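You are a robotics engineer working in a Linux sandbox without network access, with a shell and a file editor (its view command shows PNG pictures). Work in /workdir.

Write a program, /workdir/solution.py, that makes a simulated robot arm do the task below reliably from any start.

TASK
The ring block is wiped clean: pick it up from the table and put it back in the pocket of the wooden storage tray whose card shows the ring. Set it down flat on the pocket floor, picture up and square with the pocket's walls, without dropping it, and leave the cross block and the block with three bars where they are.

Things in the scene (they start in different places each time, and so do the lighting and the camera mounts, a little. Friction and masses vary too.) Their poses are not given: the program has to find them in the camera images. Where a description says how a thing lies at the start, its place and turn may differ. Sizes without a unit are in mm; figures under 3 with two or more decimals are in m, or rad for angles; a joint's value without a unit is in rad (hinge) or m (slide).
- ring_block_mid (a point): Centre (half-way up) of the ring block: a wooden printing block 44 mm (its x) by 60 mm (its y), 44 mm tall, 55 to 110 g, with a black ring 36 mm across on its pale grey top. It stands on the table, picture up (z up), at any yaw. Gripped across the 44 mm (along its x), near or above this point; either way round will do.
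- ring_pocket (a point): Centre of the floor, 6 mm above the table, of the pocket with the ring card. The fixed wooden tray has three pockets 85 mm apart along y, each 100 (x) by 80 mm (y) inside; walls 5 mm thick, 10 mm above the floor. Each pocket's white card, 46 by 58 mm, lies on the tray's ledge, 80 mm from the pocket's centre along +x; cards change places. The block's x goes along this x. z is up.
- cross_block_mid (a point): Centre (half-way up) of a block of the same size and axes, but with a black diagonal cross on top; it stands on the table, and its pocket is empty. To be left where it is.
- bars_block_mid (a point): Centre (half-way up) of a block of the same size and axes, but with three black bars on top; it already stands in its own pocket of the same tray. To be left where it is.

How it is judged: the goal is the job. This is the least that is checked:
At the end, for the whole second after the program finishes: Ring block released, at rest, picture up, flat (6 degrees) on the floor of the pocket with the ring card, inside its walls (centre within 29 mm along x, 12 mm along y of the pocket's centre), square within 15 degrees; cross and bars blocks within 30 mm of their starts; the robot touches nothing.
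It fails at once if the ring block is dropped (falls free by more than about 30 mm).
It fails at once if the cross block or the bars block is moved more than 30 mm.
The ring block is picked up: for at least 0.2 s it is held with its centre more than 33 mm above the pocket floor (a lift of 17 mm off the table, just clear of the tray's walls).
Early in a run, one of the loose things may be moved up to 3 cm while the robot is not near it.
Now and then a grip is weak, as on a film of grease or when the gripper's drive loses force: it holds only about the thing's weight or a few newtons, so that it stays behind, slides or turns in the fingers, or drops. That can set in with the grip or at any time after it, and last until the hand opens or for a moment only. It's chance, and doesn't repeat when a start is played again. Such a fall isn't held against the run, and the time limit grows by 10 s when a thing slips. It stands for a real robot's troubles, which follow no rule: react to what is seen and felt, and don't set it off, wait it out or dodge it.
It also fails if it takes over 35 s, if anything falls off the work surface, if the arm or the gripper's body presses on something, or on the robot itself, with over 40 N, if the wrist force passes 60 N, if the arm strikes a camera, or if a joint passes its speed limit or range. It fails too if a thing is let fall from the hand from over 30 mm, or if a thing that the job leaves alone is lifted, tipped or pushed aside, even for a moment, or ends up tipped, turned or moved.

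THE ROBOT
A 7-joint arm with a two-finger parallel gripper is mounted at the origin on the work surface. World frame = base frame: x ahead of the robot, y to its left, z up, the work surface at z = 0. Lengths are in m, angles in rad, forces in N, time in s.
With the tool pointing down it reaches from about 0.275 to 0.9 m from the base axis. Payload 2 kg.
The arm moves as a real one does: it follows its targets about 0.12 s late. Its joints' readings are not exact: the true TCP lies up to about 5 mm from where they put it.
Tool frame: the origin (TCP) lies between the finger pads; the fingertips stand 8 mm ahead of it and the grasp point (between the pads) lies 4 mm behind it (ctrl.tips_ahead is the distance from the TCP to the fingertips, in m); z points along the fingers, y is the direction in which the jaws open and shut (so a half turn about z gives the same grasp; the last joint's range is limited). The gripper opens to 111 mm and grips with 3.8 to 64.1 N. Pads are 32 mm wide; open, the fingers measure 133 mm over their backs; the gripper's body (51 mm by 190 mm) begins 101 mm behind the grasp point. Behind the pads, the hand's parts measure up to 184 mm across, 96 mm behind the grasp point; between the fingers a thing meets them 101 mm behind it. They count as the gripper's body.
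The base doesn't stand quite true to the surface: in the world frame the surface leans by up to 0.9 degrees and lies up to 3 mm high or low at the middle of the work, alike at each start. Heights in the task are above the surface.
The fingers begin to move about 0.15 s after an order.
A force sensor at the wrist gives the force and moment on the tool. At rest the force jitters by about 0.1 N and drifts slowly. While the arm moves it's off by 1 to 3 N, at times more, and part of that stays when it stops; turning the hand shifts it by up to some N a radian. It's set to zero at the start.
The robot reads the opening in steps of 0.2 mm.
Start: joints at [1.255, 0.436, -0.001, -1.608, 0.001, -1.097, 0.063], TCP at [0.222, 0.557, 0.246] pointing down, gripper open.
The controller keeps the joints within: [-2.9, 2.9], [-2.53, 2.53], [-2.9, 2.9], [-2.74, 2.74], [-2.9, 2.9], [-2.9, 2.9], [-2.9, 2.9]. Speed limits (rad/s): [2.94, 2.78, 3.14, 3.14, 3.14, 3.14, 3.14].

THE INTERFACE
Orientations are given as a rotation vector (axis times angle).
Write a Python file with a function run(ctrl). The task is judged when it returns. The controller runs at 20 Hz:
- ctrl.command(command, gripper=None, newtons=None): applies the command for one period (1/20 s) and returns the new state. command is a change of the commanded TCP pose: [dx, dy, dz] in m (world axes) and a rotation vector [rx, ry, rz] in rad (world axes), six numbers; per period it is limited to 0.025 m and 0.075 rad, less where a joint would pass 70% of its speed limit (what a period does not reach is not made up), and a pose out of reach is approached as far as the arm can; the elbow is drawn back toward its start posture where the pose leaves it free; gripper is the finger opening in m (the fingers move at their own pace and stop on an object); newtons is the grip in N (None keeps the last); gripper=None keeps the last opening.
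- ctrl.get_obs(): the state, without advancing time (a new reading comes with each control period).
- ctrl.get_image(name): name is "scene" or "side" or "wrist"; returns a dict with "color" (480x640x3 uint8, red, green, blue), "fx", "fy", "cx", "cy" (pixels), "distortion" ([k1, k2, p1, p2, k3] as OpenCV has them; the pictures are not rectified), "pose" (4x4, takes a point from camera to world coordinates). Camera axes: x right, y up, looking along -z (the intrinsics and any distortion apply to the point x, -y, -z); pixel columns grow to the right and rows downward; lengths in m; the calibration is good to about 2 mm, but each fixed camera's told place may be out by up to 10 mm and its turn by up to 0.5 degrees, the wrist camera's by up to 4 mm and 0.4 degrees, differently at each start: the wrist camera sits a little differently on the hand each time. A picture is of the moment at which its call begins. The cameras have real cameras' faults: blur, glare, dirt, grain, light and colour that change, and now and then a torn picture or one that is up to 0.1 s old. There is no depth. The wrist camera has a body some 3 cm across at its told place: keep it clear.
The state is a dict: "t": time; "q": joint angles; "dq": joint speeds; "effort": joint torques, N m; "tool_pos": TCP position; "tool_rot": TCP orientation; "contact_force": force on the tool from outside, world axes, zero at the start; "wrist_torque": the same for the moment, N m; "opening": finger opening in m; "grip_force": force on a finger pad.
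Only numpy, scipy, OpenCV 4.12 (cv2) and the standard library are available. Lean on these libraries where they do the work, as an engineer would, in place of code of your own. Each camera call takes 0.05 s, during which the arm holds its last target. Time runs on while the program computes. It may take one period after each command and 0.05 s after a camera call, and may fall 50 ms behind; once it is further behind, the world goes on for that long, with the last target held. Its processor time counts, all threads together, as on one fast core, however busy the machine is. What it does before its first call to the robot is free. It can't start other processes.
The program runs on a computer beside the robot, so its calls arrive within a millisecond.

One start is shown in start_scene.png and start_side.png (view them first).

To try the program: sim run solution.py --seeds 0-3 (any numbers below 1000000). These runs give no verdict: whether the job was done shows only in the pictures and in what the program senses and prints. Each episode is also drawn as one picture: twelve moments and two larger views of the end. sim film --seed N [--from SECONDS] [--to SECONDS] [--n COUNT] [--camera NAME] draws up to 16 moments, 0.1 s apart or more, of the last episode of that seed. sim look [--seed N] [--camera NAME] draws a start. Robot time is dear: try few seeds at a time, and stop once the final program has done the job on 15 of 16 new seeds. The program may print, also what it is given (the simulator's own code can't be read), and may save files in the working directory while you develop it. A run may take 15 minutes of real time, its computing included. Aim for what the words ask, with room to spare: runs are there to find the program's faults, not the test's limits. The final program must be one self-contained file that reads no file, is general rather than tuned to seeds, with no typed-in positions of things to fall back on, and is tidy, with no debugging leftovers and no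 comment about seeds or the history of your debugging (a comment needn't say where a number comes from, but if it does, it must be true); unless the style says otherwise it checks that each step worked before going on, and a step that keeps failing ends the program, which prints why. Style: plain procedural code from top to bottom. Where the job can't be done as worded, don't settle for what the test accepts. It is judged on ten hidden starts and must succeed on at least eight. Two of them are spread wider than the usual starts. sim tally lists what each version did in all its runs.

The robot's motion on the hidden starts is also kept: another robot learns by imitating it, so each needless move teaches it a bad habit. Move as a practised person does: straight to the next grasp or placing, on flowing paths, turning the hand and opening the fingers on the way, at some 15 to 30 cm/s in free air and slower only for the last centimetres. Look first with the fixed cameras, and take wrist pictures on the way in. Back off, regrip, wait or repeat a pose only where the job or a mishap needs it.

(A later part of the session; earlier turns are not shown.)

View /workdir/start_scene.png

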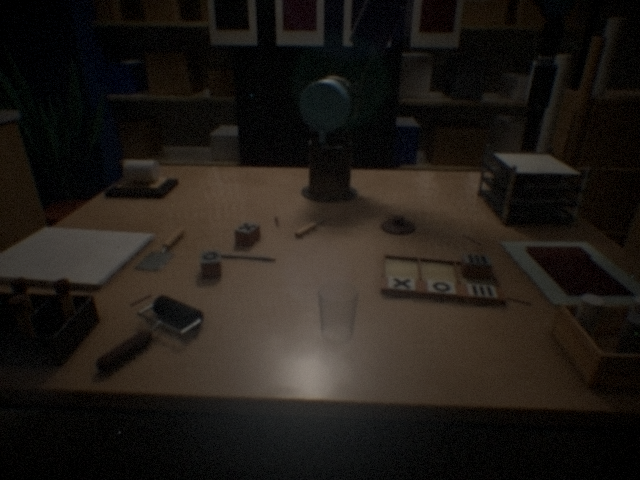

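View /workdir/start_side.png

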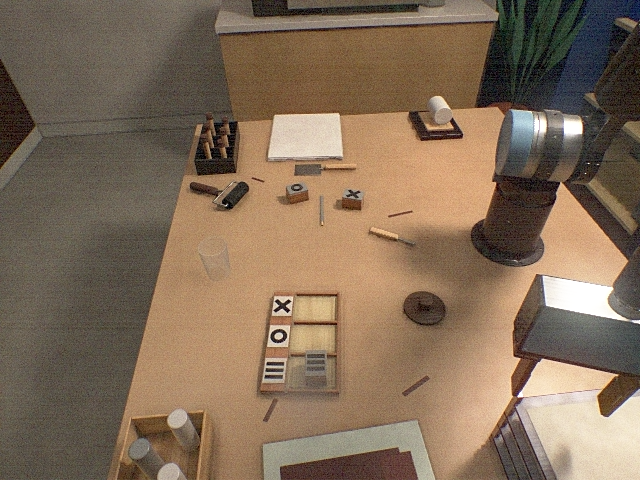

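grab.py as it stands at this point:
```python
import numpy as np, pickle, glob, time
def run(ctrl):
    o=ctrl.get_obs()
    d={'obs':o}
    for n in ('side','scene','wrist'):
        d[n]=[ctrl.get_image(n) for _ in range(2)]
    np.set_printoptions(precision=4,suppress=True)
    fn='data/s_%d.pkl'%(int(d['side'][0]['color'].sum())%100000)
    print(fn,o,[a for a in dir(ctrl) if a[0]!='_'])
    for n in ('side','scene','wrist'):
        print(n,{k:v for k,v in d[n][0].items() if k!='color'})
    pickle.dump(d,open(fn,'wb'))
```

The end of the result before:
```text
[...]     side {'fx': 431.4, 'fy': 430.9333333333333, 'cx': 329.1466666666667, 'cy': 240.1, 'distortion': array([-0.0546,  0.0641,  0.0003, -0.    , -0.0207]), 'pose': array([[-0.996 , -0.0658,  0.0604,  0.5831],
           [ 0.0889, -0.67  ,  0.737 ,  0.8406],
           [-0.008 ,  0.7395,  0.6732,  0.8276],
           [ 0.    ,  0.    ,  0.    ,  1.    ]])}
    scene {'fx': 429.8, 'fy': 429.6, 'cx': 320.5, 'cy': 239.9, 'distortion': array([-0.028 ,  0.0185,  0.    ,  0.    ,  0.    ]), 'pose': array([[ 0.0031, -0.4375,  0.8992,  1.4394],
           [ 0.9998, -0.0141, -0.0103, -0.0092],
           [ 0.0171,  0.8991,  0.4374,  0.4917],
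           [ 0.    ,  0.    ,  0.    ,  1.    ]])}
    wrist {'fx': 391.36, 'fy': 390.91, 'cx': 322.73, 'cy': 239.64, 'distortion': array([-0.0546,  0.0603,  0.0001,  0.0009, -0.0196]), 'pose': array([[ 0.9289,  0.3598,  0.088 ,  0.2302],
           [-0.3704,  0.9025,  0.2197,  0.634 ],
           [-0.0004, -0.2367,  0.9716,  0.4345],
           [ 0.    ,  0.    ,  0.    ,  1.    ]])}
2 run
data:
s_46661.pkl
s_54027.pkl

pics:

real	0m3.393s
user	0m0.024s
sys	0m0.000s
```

```bash
cd /workdir; mv data/s_54027.pkl data/0.pkl; mv data/s_46661.pkl data/1.pkl
cat > grab.py <<'E'
import pickle
def run(ctrl):
    d={'obs':ctrl.get_obs()}
    for n in ('side','scene'):
        d[n]=[ctrl.get_image(n) for _ in range(2)]
    fn='data/s_%d.pkl'%(int(d['side'][0]['color'].sum())%1000000)
    print(fn)
    pickle.dump(d,open(fn,'wb'))
E
sim run grab.py --seeds 2-11 | awk '/^seed/{s=$2+0} /data\/s_/{print "mv",$1,"data/" s ".pkl"}' | sh; ls data; sim look --seed 20 --camera side; ls pics; sim tally
cat > mont.py <<'E'
import pickle,cv2,numpy as np
for cam in ('side','scene'):
    ims=[pickle.load(open(f'data/{i}.pkl','rb'))[cam][0]['color'][...,::-1] for i in range(12)]
    cv2.imwrite(f'm_{cam}.png',np.vstack([np.hstack(ims[i:i+3]) for i in range(0,12,3)]))
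E
python3 mont.py
```

View /workdir/m_side.png

View /workdir/m_scene.png

```text
0.pkl
1.pkl
10.pkl
11.pkl
2.pkl
3.pkl
4.pkl
5.pkl
6.pkl
7.pkl
8.pkl
9.pkl
picture: /workdir/pics/look_1.png
look_1.png
version 1, grab.py: 2 runs, on seeds 0-1; peak wrist force 0 N, highest fall 0 mm, largest shift of a thing to be left alone 0 mm
version 2, grab.py: 10 runs, on seeds 2-11; peak wrist force 0 N, highest fall 0 mm, largest shift of a thing to be left alone 0 mm
The program as it stands hasn't run.
```

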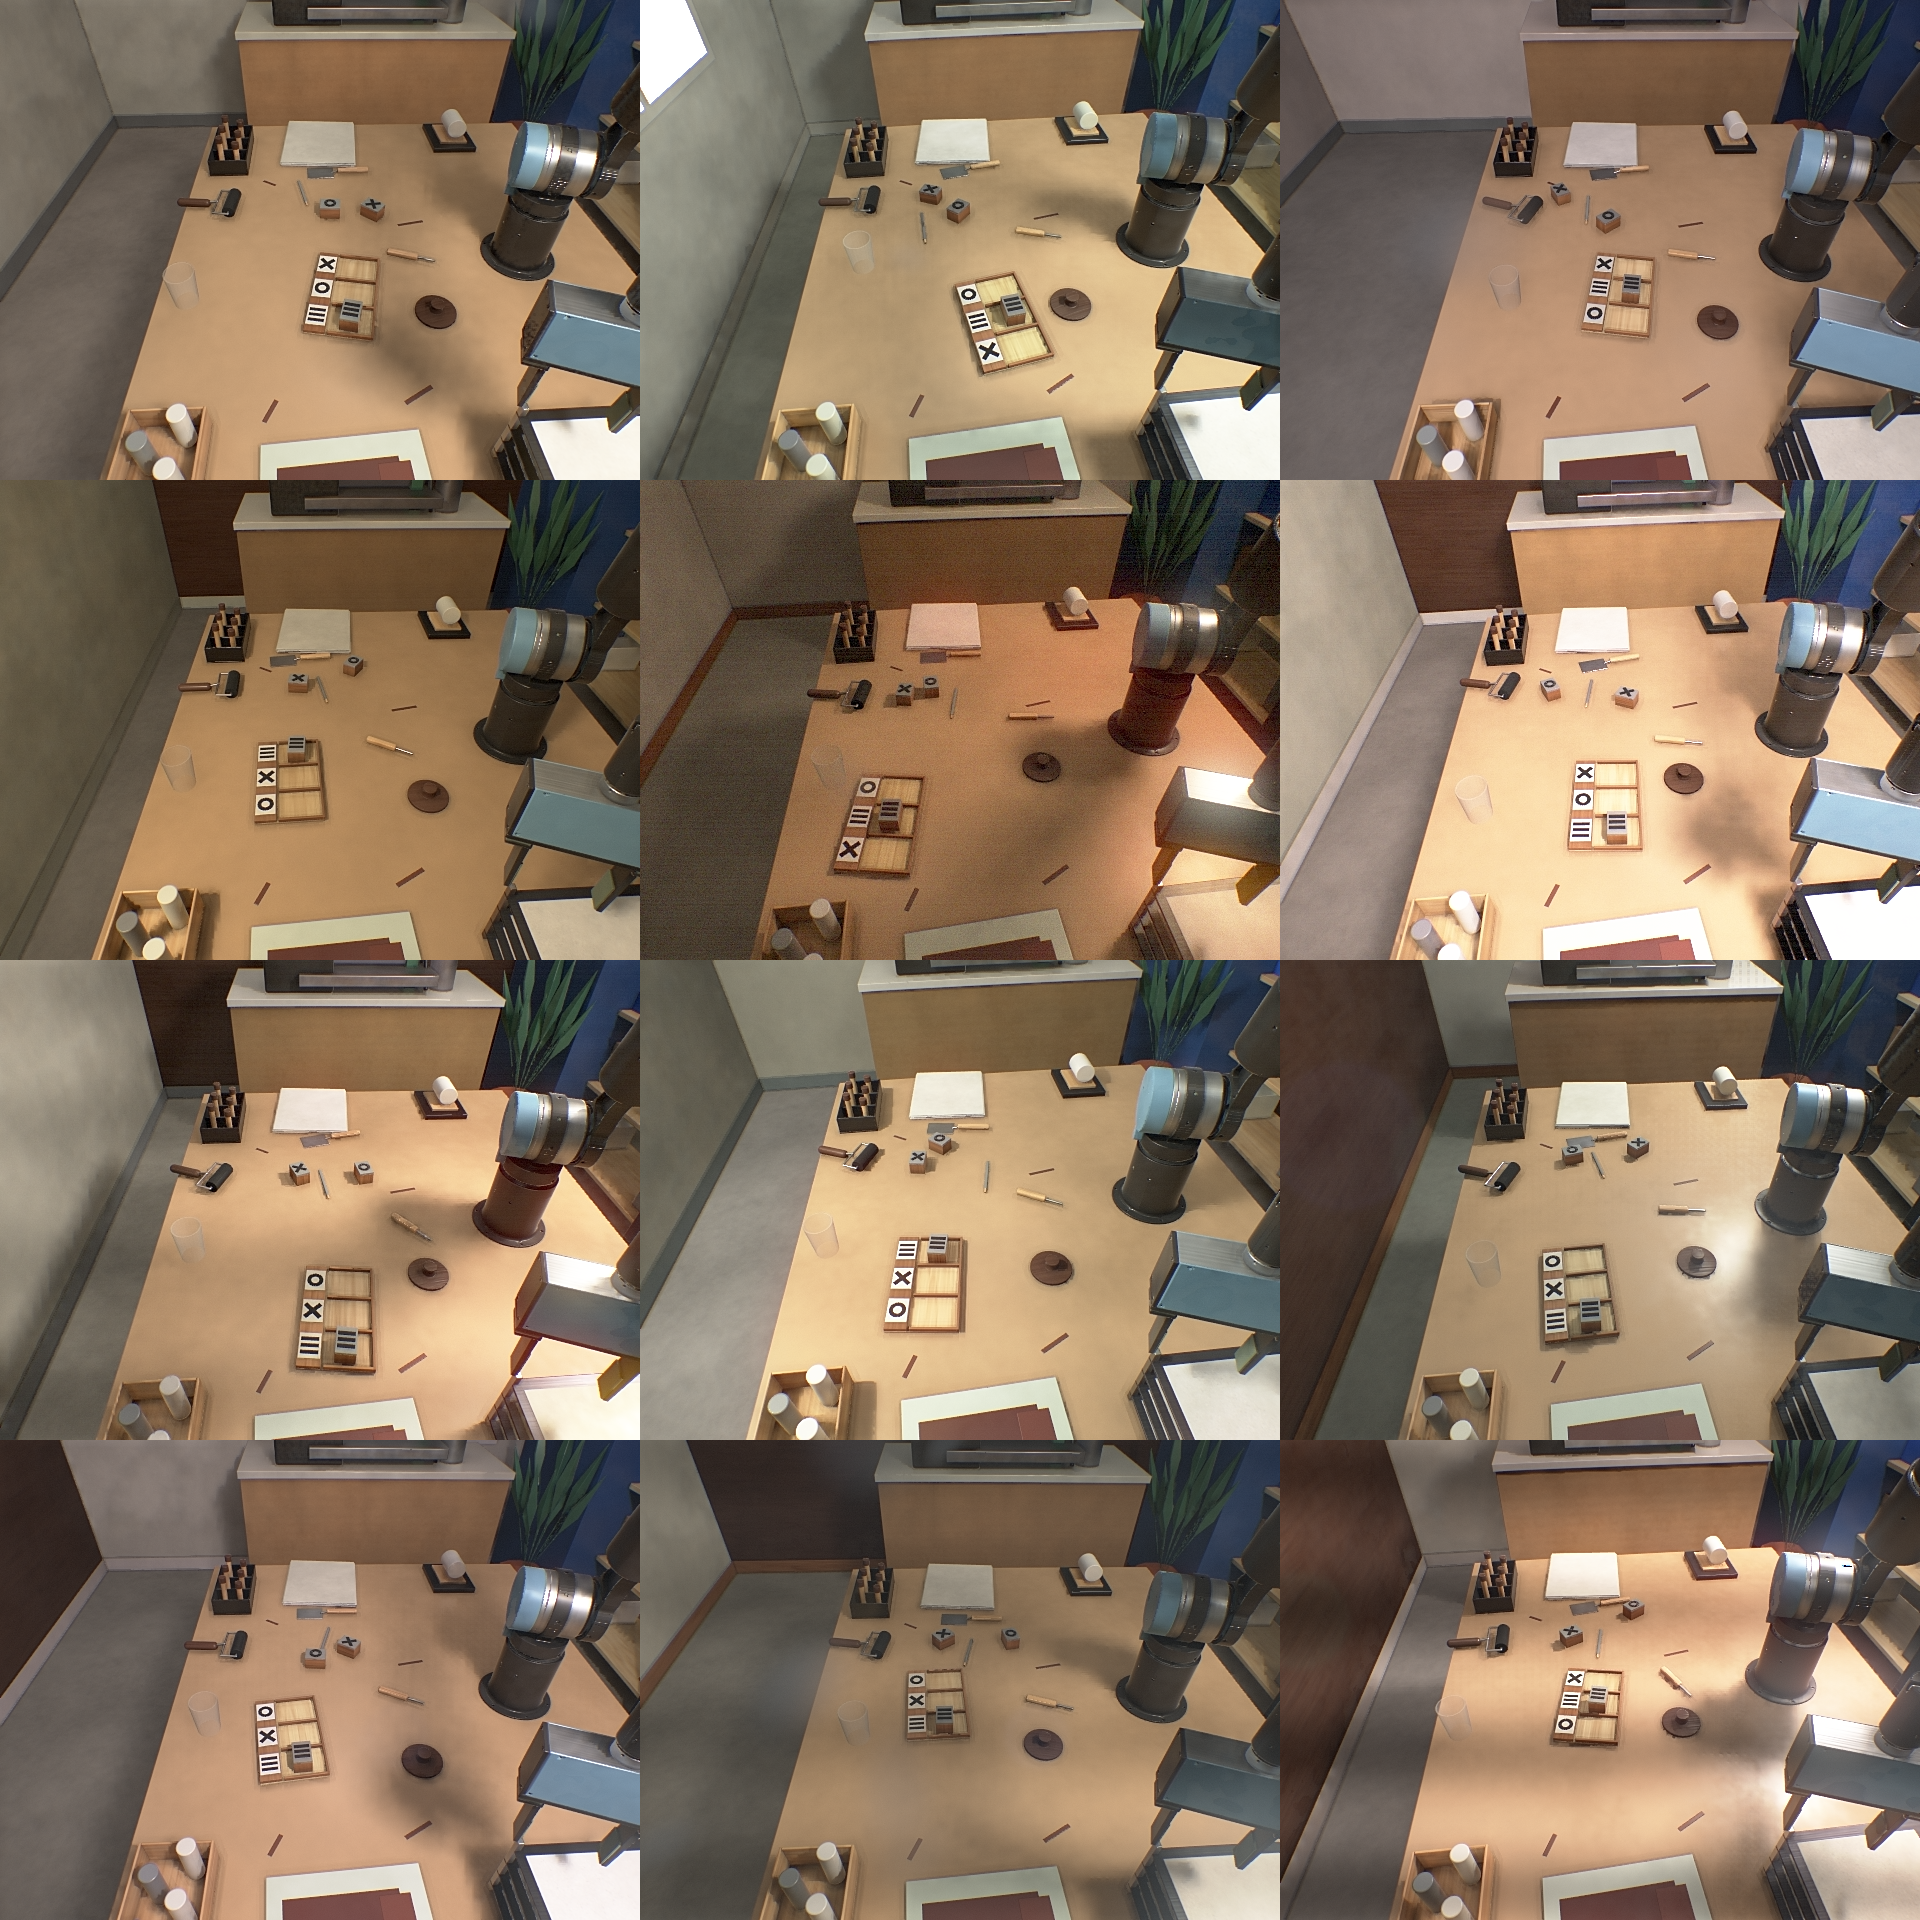

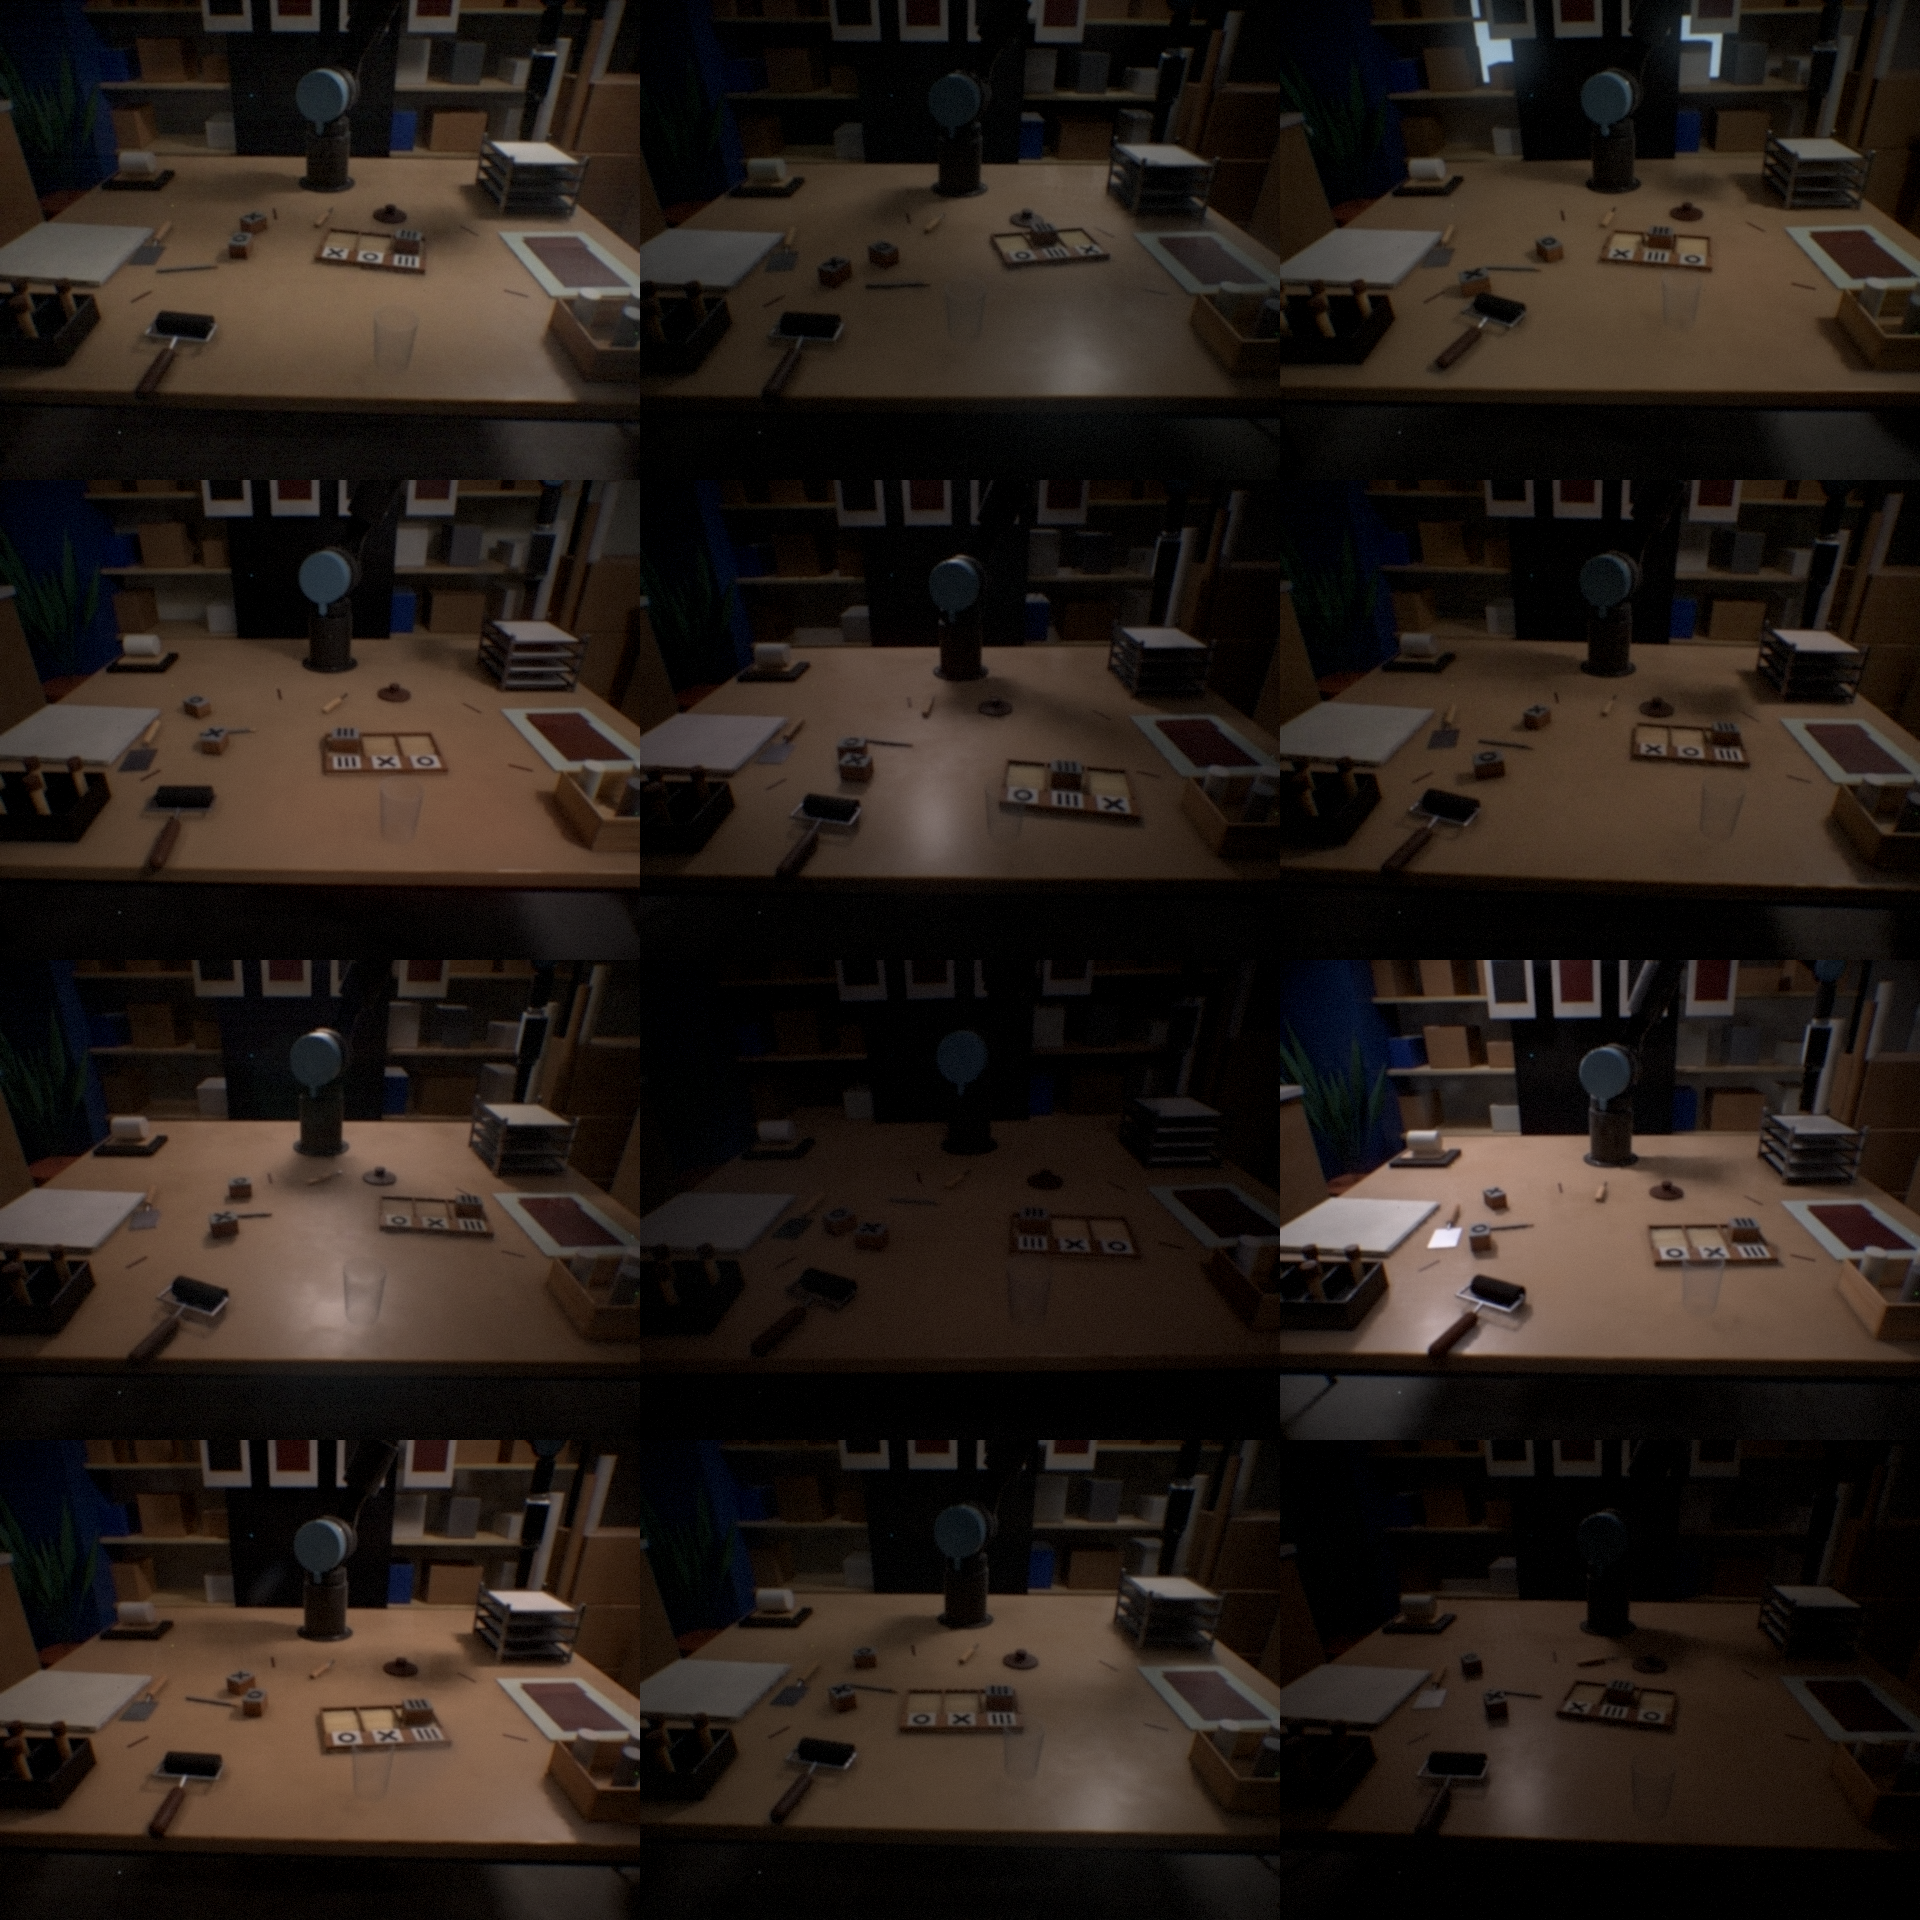

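```bash
cd /workdir; cat > common.py <<'E'
import pickle,cv2,numpy as np
from scipy.spatial.transform import Rotation as R
np.set_printoptions(precision=4,suppress=True)
def project(im,P):
    T=im['pose'];c=(P-T[:3,3])@T[:3,:3]
    x=c[...,0]/-c[...,2];y=c[...,1]/c[...,2]
    k1,k2,p1,p2,k3=im['distortion'];r=x*x+y*y;g=1+r*(k1+r*(k2+r*k3))
    return (im['fx']*(x*g+2*p1*x*y+p2*(r+2*x*x))+im['cx']).astype('f4'),(im['fy']*(y*g+p1*(r+2*y*y)+2*p2*x*y)+im['cy']).astype('f4')
def top(im,x0,x1,y0,y1,z,s):
    X,Y=np.meshgrid(np.arange(x0,x1,s),np.arange(y0,y1,s),indexing='ij')
    u,v=project(im,np.stack([X,Y,0*X+z],-1))
    return cv2.remap(im['color'],u,v,cv2.INTER_CUBIC)
E
python3 -c "
from common import *
o=[]
for i in (0,1,4,8):
    d=pickle.load(open(f'data/{i}.pkl','rb'))
    o.append(np.hstack([top(d[c][0],.3,.8,-.5,.45,.016,.001) for c in ('side','scene')]))
cv2.imwrite('t.png',np.vstack(o)[...,::-1])
d=pickle.load(open('data/0.pkl','rb'));o=d['obs'];T=np.eye(4);T[:3,:3]=R.from_rotvec(o['tool_rot']).as_matrix();T[:3,3]=o['tool_pos']
print(T,np.linalg.inv(T)@d['wrist'][0]['pose']);cv2.imwrite('w.png',d['wrist'][0]['color'][...,::-1])
"
```

View /workdir/t.png

View /workdir/w.png

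```text
[[ 0.3707  0.9288 -0.0006  0.2222]
 [ 0.9288 -0.3707 -0.0014  0.5568]
 [-0.0015 -0.0001 -1.      0.2458]
 [ 0.      0.      0.      1.    ]] [[ 0.0003  0.9719  0.2353  0.0743]
 [ 1.     -0.0004  0.0002 -0.0212]
 [ 0.0003  0.2353 -0.9719 -0.1889]
 [ 0.      0.      0.      1.    ]]
```

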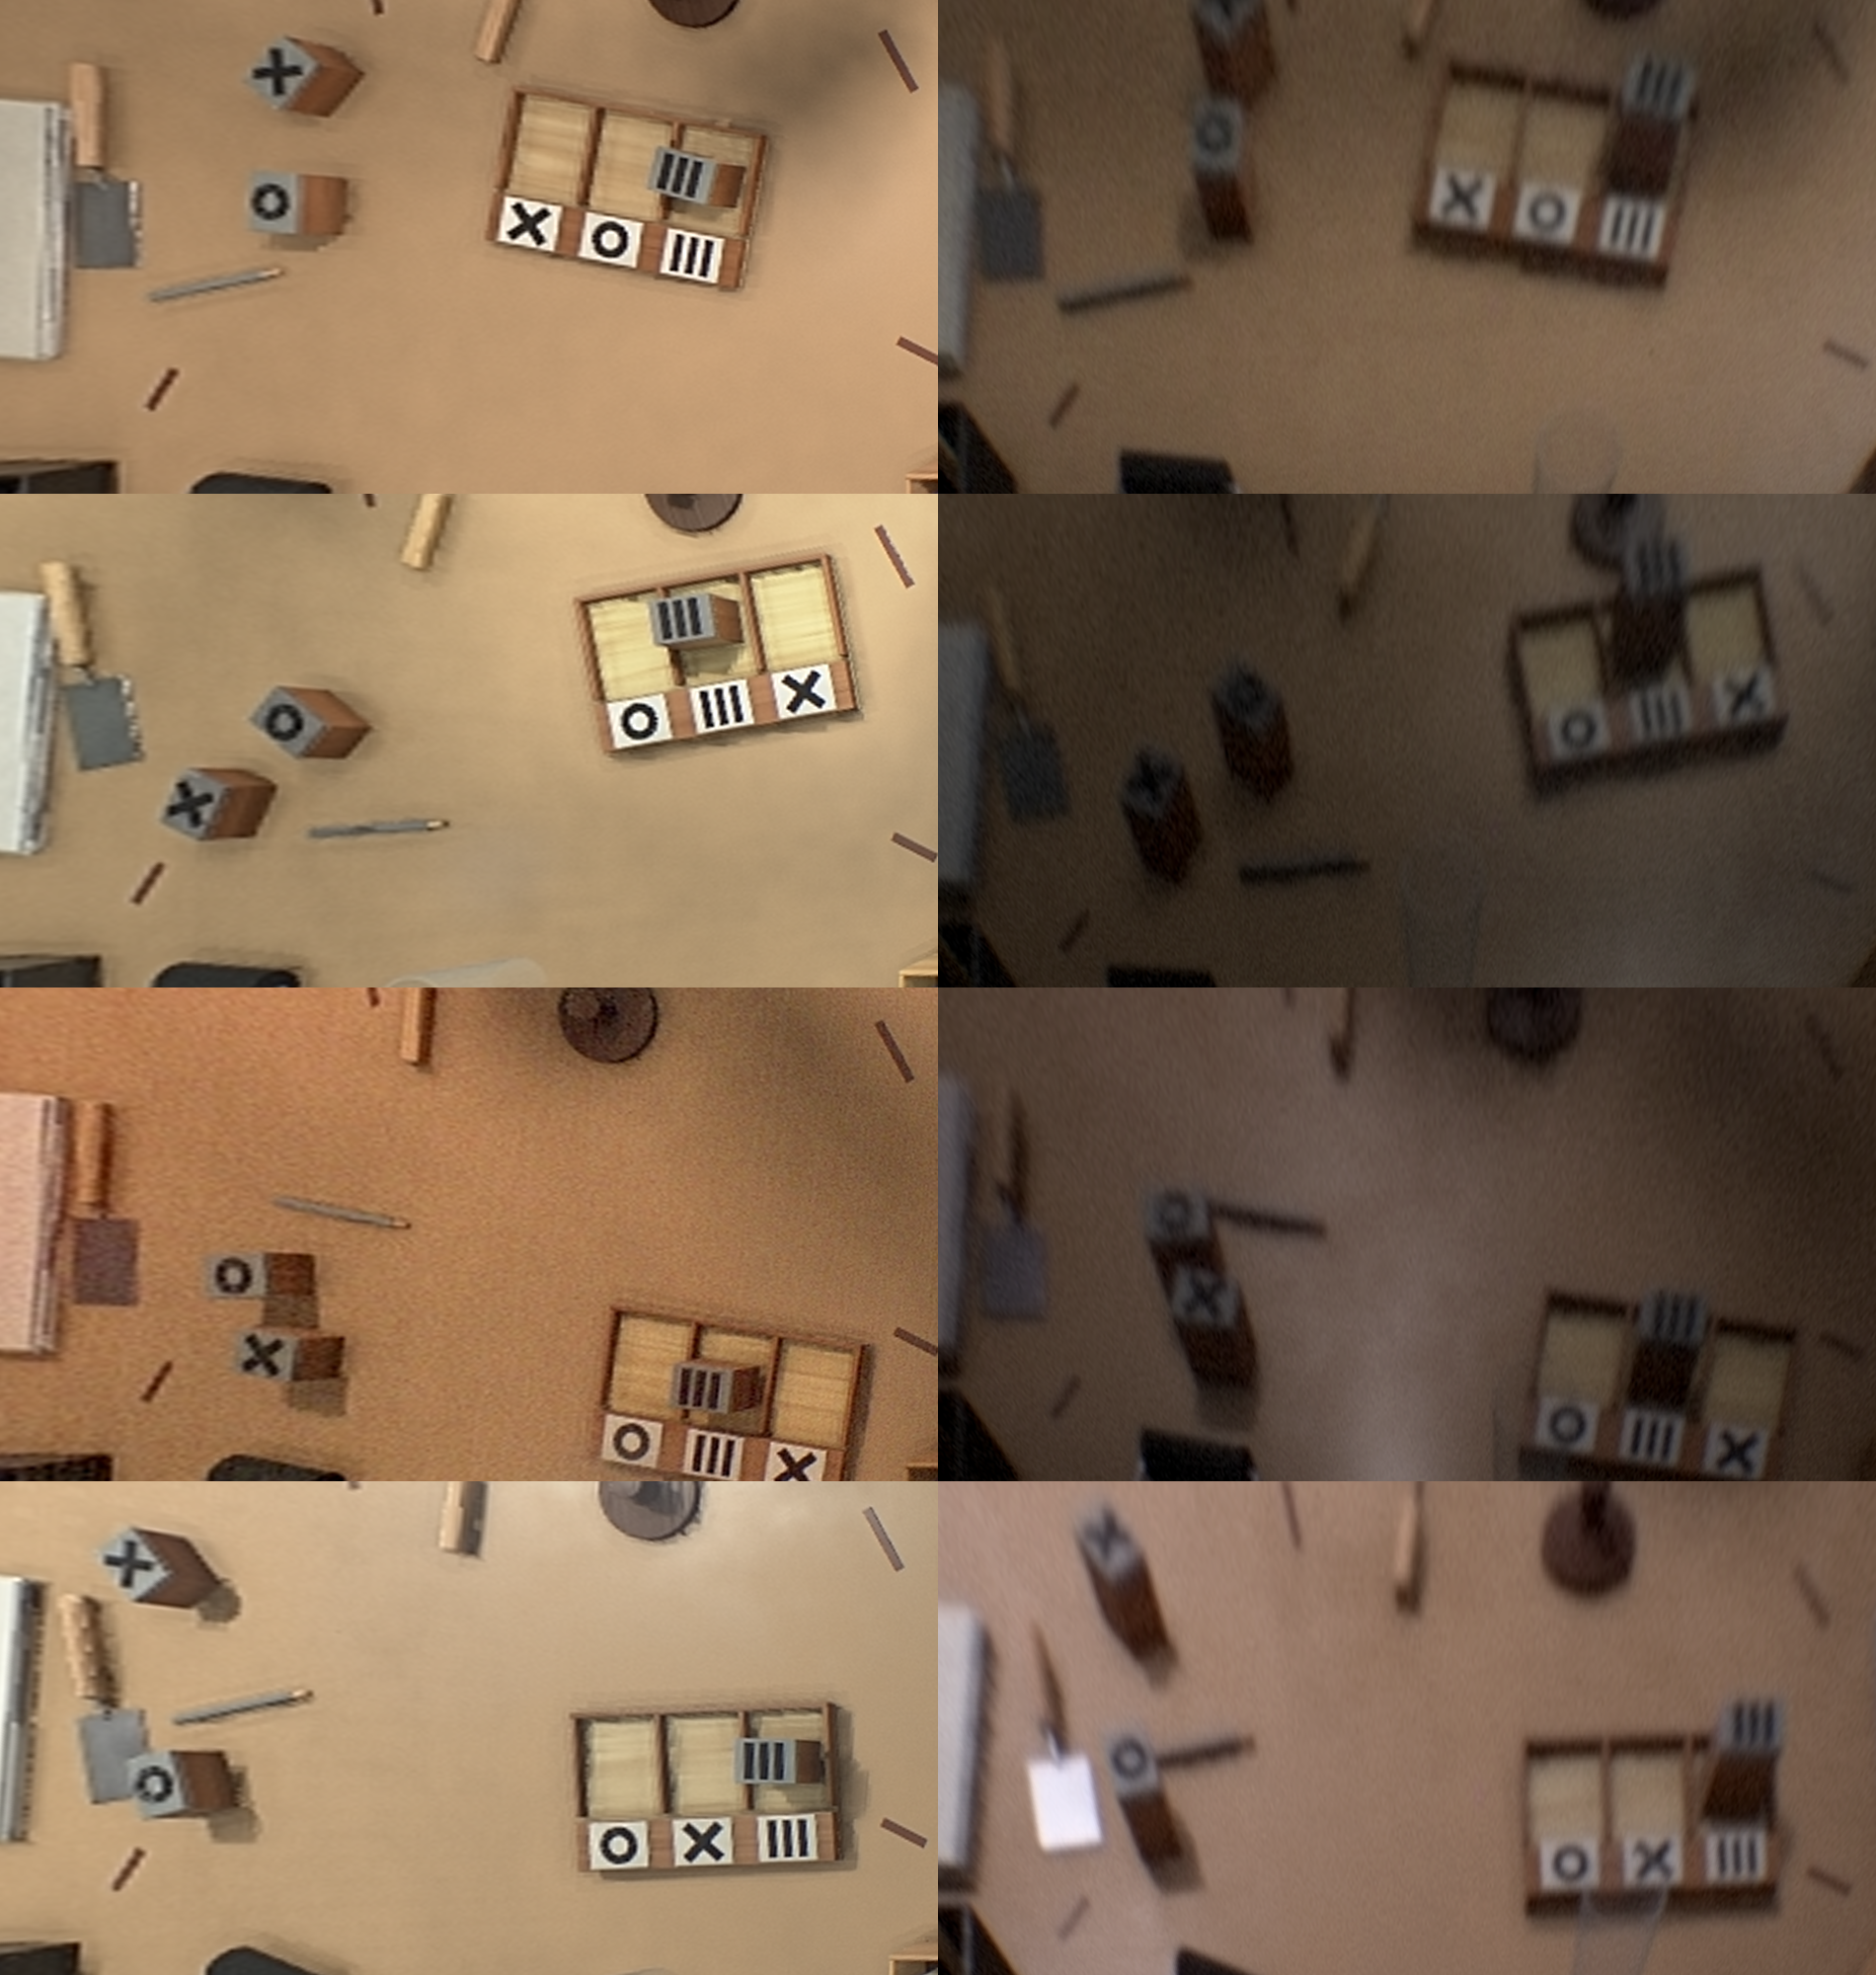

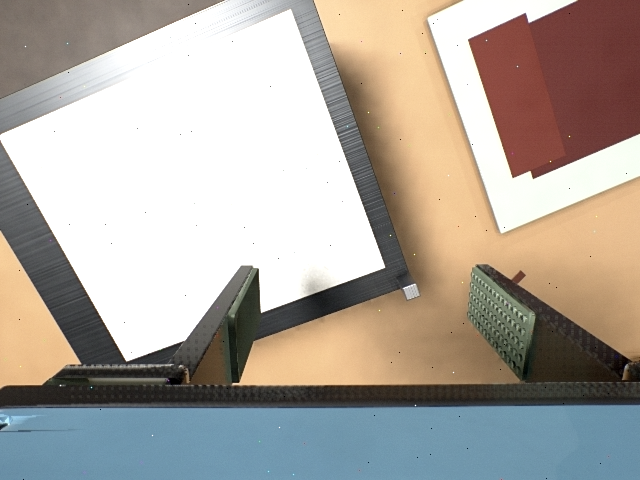

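```bash
cd /workdir; cat > v0.py <<'E'
import itertools, cv2, numpy as np
from scipy.spatial.transform import Rotation
cv2.setNumThreads(1)
def frame(p,yaw=0.):
    T=np.eye(4);T[:3,:3]=Rotation.from_euler('z',yaw).as_matrix();T[:3,3]=p;return T
def shot_of(im):
    K=np.array([[im['fx'],0,im['cx']],[0,im['fy'],im['cy']],[0,0,1.]])
    return dict(color=im['color'],K=K,dist=np.array(im['distortion']),eye=im['pose'][:3,3],view=np.diag([1,-1,-1,1.])@np.linalg.inv(im['pose']))
def rectify(shot,pose,hx,hy,s):
    nx,ny=round(hx/s),round(hy/s)
    H=(shot['view']@pose)[:3]@np.array([[s,0,-nx*s],[0,s,-ny*s],[0,0,0],[0,0,1]])
    m=cv2.initUndistortRectifyMap(shot['K'],shot['dist'],np.linalg.inv(H),np.eye(3),(2*nx+1,2*ny+1),cv2.CV_32FC1)
    return cv2.remap(shot['color'],*m,cv2.INTER_LINEAR).astype('f4')
def rings(shot,z):
    s=.002;g=rectify(shot,frame([.55,0,z]),.4,.7,s).mean(2)
    r=np.hypot(*np.mgrid[-11:12,-11:12])*s
    t=cv2.GaussianBlur(((r>.018)|(r<.0115)).astype('f4'),(0,0),1)
    sc=cv2.matchTemplate(g,t,cv2.TM_CCOEFF_NORMED);out=[]
    for _ in range(4):
        _,v,_,(c,r)=cv2.minMaxLoc(sc);cv2.circle(sc,(c,r),12,-1,-1)
        out.append((v,.15+(c+11)*s,-.7+(r+11)*s))
    return np.array(out)
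E
python3 -c "
from v0 import *;import pickle,time
np.set_printoptions(precision=3,suppress=True,linewidth=200)
for cam in ('side','scene'):
  for i in range(12):
    sh=shot_of(pickle.load(open(f'data/{i}.pkl','rb'))[cam][0]);t=time.time();r=rings(sh,.044);print(i,r.ravel(),round(time.time()-t,3))
"
cat > probe.py <<'E'
import pickle
exec(open('v0.py').read())
def run(ctrl):
    sh=shot_of(ctrl.get_image('side'));r=rings(sh,.044)[:2];r=r[np.argsort(r[:,2])]
    o=ctrl.get_obs();p=o['tool_pos'].copy();Rc=Rotation.from_rotvec(o['tool_rot']);log=[]
    for g,yaw,n in (([r[1,1]-.06,r[1,2]-.05,.24],90,50),([r[1,1]-.03,r[1,2]-.10,.09],90,20),([r[0,1],r[0,2],.12],0,40),([r[0,1],r[0,2],.07],0,12)):
        Rg=Rotation.from_euler('xz',[180,yaw],degrees=True);d=np.r_[np.array(g)-p,(Rg*Rc.inv()).as_rotvec()]
        s=np.diff((1-np.cos(np.linspace(0,np.pi,n+1)))/2)
        for k,a in enumerate(s):
            p=p+d[:3]*a;log.append(('o',ctrl.command(d*a,gripper=.07),p))
            if k%4==3: log.append(('m',ctrl.get_obs(),ctrl.get_image('wrist')))
        Rc=Rg
        for _ in range(8): log.append(('o',ctrl.command(np.zeros(6)),p))
        log.append(('i',ctrl.get_obs(),ctrl.get_image('wrist')))
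    pickle.dump(log,open('data/probe.pkl','wb'))
E
sim run probe.py --seeds 0; python3 -c "
from common import *
L=pickle.load(open('data/probe.pkl','rb'))
ims=[l[2]['color'] for l in L if l[0]=='i']+[l[2]['color'] for l in L if l[0]=='m'][8::15]
cv2.imwrite('w.png',np.vstack([np.hstack(ims[:3]),np.hstack(ims[3:6])])[...,::-1])
for l in L[::4]:
  if l[0]=='o':o=l[1];print(round(o['t'],2),o['tool_pos'],o['tool_pos']-l[2],o['contact_force'].round(1),o['opening'],o['q'].round(2))
"
```

View /workdir/w.png

```text
0 [ 0.876  0.506 -0.19   0.864  0.544  0.142  0.519  0.546  0.06   0.514  0.886  0.584] 0.018
1 [ 0.873  0.532  0.17   0.86   0.532 -0.176  0.548  0.722  0.056  0.511  0.484  0.328] 0.014
2 [ 0.888  0.584  0.224  0.873  0.538 -0.134  0.531  0.574  0.06   0.509  0.536  0.066] 0.011
3 [ 0.934  0.662  0.228  0.845  0.404 -0.366  0.731  0.18   0.64   0.558  0.646  0.144] 0.013
4 [ 0.881  0.592 -0.228  0.868  0.754  0.162  0.543  0.8    0.32   0.499  0.762  0.324] 0.011
5 [ 0.901  0.59   0.216  0.819  0.678 -0.236  0.658  0.876  0.592  0.526  0.602  0.132] 0.012
6 [ 0.969  0.586  0.59   0.903  0.55   0.212  0.898  0.406  0.592  0.86   0.382 -0.21 ] 0.012
7 [ 0.917  0.684  0.316  0.869  0.572 -0.294  0.552  0.658  0.236  0.525  0.694  0.232] 0.012
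8 [ 0.934  0.666  0.15   0.827  0.606 -0.306  0.576  0.682  0.232  0.551  0.644  0.232] 0.012
9 [ 0.88   0.566 -0.126  0.857  0.696  0.104  0.535  0.668  0.18   0.513  0.788 -0.216] 0.011
10 [ 0.894  0.666 -0.038  0.888  0.376 -0.25   0.569  0.684  0.044  0.544  0.644  0.042] 0.011
11 [ 0.89   0.624  0.13   0.758  0.384 -0.372  0.585  0.254  0.648  0.532  0.614 -0.034] 0.011
0 [ 0.792  0.564  0.11   0.755  0.488 -0.208  0.667  0.72   0.678  0.511  0.572 -0.196] 0.01
1 [ 0.677  0.59   0.138  0.566  0.756  0.656  0.455  0.658 -0.368  0.446  0.558 -0.178] 0.01
2 [ 0.797  0.616  0.188  0.575  0.536 -0.144  0.451  0.89  -0.224  0.406  0.664  0.616] 0.01
3 [ 1.     0.73   0.672  0.842  0.71   0.198  0.6    0.784  0.672  0.574  0.42  -0.356] 0.01
4 [ 0.789  0.782  0.13   0.566  0.76   0.674  0.563  0.578 -0.246  0.455  0.412 -0.658] 0.01
5 [ 0.793  0.628  0.182  0.723  0.68  -0.248  0.507  0.926  0.592  0.487  0.576  0.262] 0.01
6 [ 0.741  0.592  0.178  0.452  0.392 -0.218  0.448  0.2   -0.66   0.446  0.198 -0.558] 0.01
7 [ 0.841  0.716  0.288  0.688  0.564 -0.296  0.484  0.274 -0.356  0.423  0.69   0.208] 0.01
8 [ 0.783  0.634 -0.286  0.763  0.732  0.132  0.435  0.714 -0.26   0.426  0.672  0.28 ] 0.01
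9 [ 0.813  0.732  0.058  0.682  0.564 -0.15   0.5    0.648 -0.14   0.489  0.676 -0.392] 0.01
10 [ 0.8    0.714 -0.07   0.61   0.386 -0.258  0.472  0.914 -0.242  0.47   0.198 -0.144] 0.01
11 [ 0.778  0.652  0.102  0.469  0.31  -0.336  0.444  0.578 -0.234  0.44   0.38   0.124] 0.01
seed 0: ran (10.75 s)
  peaks (forces smoothed over 0.04 s; joint_speed as a share of its limit): {'wrist_N': 1.88, 'joint_speed': 0.29}
seed 0 drawn, picture: /workdir/pics/film_13_0.png
1 run
0.1 [0.2222 0.5568 0.2458] [-0.0003  0.0005  0.    ] [-0.  -0.1  0.1] 0.111241 [ 1.26  0.44 -0.   -1.61  0.   -1.1   0.06]
0.5 [0.2306 0.542  0.2457] [-0.0078  0.0139  0.0003] [-0.5  0.8  0.1] 0.07044600000000001 [ 1.24  0.42 -0.01 -1.64  0.   -1.09  0.02]
0.7 [0.2429 0.5215 0.2464] [-0.0093  0.018   0.0013] [-1.2  1.2  0.1] 0.070048 [ 1.21  0.4  -0.02 -1.67  0.01 -1.07 -0.03]
0.9 [0.2597 0.4915 0.2463] [-0.01    0.019   0.0015] [-0.5  0.3  0.1] 0.070048 [ 1.17  0.37 -0.03 -1.72  0.01 -1.06 -0.1 ]
1.1 [0.2805 0.4538 0.2454] [-0.0096  0.0174  0.0011] [ 0.6 -1.6 -0.5] 0.070048 [ 1.12  0.33 -0.05 -1.77  0.02 -1.04 -0.2 ]
1.5 [0.327  0.372  0.2447] [-0.0179  0.033   0.0016] [-0.6  2.2 -0.2] 0.070048 [ 1.    0.28 -0.09 -1.86  0.03 -1.01 -0.45]
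1.7 [0.353  0.326  0.2444] [-0.0165  0.0307  0.0019] [-1.   1.4 -0.1] 0.070048 [ 0.92  0.26 -0.11 -1.89  0.03 -1.   -0.59]
1.9 [0.38   0.2772 0.2438] [-0.0135  0.0246  0.0018] [-0.   0.1  0. ] 0.070048 [ 0.82  0.25 -0.14 -1.9   0.04 -0.99 -0.74]
2.1 [0.4062 0.2309 0.2436] [-0.0099  0.0184  0.0021] [ 0.6 -1.8  0.5] 0.070048 [ 0.73  0.25 -0.16 -1.91  0.05 -0.99 -0.9 ]
2.5 [0.4471 0.1573 0.2425] [-0.0119  0.0209  0.0019] [-1.   0.6 -0.4] 0.070048 [ 0.57  0.26 -0.18 -1.89  0.06 -0.99 -1.16]
2.7 [0.4631 0.128  0.2419] [-0.0084  0.0139  0.0016] [-0.8  1.2 -0.9] 0.070048 [ 0.5   0.28 -0.18 -1.87  0.06 -0.99 -1.25]
2.9 [0.4755 0.1058 0.2416] [-0.0044  0.0065  0.0015] [ 0.1 -0.3 -0. ] 0.070048 [ 0.45  0.29 -0.18 -1.86  0.06 -0.99 -1.32]
3.1 [0.4826 0.0946 0.2411] [-0.0011  0.0021  0.0011] [ 0.3  0.2 -0. ] 0.070048 [ 0.41  0.3  -0.18 -1.85  0.06 -1.   -1.36]
3.3 [0.4839 0.093  0.2405] [-0.0001  0.001   0.0005] [-0.4  0.1 -0.1] 0.070048 [ 0.41  0.3  -0.17 -1.85  0.06 -1.   -1.37]
3.5 [0.4845 0.0933 0.2404] [0.0005 0.0013 0.0004] [-0.6  0.4 -0.1] 0.070048 [ 0.4   0.3  -0.17 -1.85  0.06 -1.   -1.36]
3.7 [0.4843 0.0927 0.2406] [-0.0004  0.0019  0.0043] [-0.7  0.3  0.1] 0.070048 [ 0.4   0.3  -0.16 -1.85  0.06 -1.   -1.36]
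3.9 [0.487  0.0884 0.2305] [-0.0014  0.0038  0.0124] [-0.1 -0.3 -0.7] 0.070048 [ 0.38  0.31 -0.16 -1.86  0.06 -0.97 -1.37]
4.3 [0.4995 0.0682 0.1684] [-0.0042  0.0089  0.0266] [0.  0.2 0.9] 0.070048 [ 0.32  0.4  -0.15 -1.91  0.08 -0.83 -1.44]
4.5 [0.5051 0.0555 0.1318] [-0.0045  0.0062  0.0198] [-0.4  0.2  0.1] 0.070048 [ 0.29  0.46 -0.13 -1.93  0.09 -0.76 -1.47]
4.7 [0.5101 0.0456 0.1023] [-0.0032  0.0024  0.0086] [-1.  -0.3 -0.2] 0.070048 [ 0.25  0.51 -0.12 -1.94  0.09 -0.7  -1.49]
4.9 [0.5138 0.0423 0.091 ] [-0.0002  0.0003  0.001 ] [-0.2  0.  -0.6] 0.070048 [ 0.24  0.53 -0.11 -1.94  0.09 -0.67 -1.5 ]
5.1 [0.5142 0.0431 0.0907] [0.0002 0.0011 0.0007] [-0.5  0.2 -0.2] 0.070048 [ 0.24  0.53 -0.11 -1.95  0.09 -0.67 -1.5 ]
5.5 [0.5143 0.0417 0.0908] [0.0005 0.0054 0.0001] [-0.7  0.3 -0.4] 0.070048 [ 0.23  0.53 -0.11 -1.95  0.09 -0.67 -1.49]
5.7 [0.5135 0.0342 0.0915] [ 0.0001  0.0093 -0.0007] [-0.4  0.5 -0.1] 0.070048 [ 0.23  0.53 -0.12 -1.95  0.1  -0.67 -1.46]
5.9 [0.5135 0.0186 0.0943] [ 0.0006  0.0105 -0.0001] [-0.3 -0.5  0.5] 0.070048 [ 0.22  0.53 -0.14 -1.94  0.12 -0.68 -1.41]
6.1 [ 0.513  -0.0027  0.0974] [0.0009 0.0107 0.0003] [ 0.1 -0.1  0.5] 0.070048 [ 0.2   0.53 -0.18 -1.93  0.14 -0.69 -1.33]
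6.5 [ 0.5111 -0.053   0.1039] [ 0.0011  0.021  -0.0011] [-1.   0.7 -0.6] 0.070048 [ 0.15  0.54 -0.25 -1.91  0.2  -0.71 -1.13]
6.7 [ 0.5099 -0.082   0.1075] [ 0.0008  0.0191 -0.001 ] [1.4 0.9 0.3] 0.070048 [ 0.12  0.55 -0.29 -1.89  0.23 -0.73 -1.02]
6.9 [ 0.5089 -0.1122  0.1113] [ 0.0008  0.0144 -0.0005] [-0.2 -0.4  1.3] 0.070048 [ 0.09  0.56 -0.33 -1.87  0.26 -0.75 -0.91]
7.1 [ 0.5082 -0.1393  0.115 ] [0.0008 0.01   0.0002] [ 0.6 -1.   0.8] 0.070048 [ 0.06  0.58 -0.36 -1.84  0.28 -0.77 -0.8 ]
7.5 [ 0.5065 -0.1762  0.1196] [0.0003 0.0081 0.0003] [0.5 0.1 0.3] 0.070048 [ 0.01  0.59 -0.38 -1.81  0.3  -0.79 -0.62]
7.7 [ 0.5059 -0.187   0.1209] [-0.0001  0.0026  0.0009] [ 0.4 -0.1 -0.2] 0.070048 [-0.01  0.59 -0.38 -1.8   0.3  -0.8  -0.57]
7.9 [ 0.506  -0.1898  0.1201] [-0.      0.0002  0.0001] [ 0.5 -0.1 -0.1] 0.070048 [-0.03  0.59 -0.37 -1.8   0.29 -0.8  -0.54]
8.1 [ 0.5065 -0.1891  0.1207] [0.0005 0.0009 0.0007] [0.9 0.1 0.2] 0.070048 [-0.04  0.59 -0.35 -1.8   0.27 -0.8  -0.53]
8.3 [ 0.5064 -0.1894  0.1209] [0.0004 0.0006 0.0018] [ 0.7 -0.3 -0. ] 0.070048 [-0.05  0.58 -0.33 -1.81  0.25 -0.79 -0.51]
8.7 [ 0.5069 -0.1899  0.0976] [0.0009 0.0001 0.0151] [ 0.6 -1.   0.8] 0.070048 [-0.08  0.6  -0.29 -1.83  0.24 -0.74 -0.51]
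8.9 [ 0.5053 -0.1896  0.0773] [-0.0007  0.0004  0.0065] [ 0.4 -0.9 -0.3] 0.070048 [-0.1   0.63 -0.27 -1.85  0.24 -0.7  -0.51]
9.1 [ 0.5056 -0.1895  0.07  ] [-0.0004  0.0005 -0.    ] [ 0.2 -0.5 -0.2] 0.070048 [-0.11  0.63 -0.25 -1.86  0.24 -0.68 -0.5 ]
9.3 [ 0.5062 -0.1895  0.0704] [0.0002 0.0005 0.0004] [ 0.5 -0.6  0.1] 0.070048 [-0.12  0.63 -0.24 -1.86  0.22 -0.68 -0.49]
```

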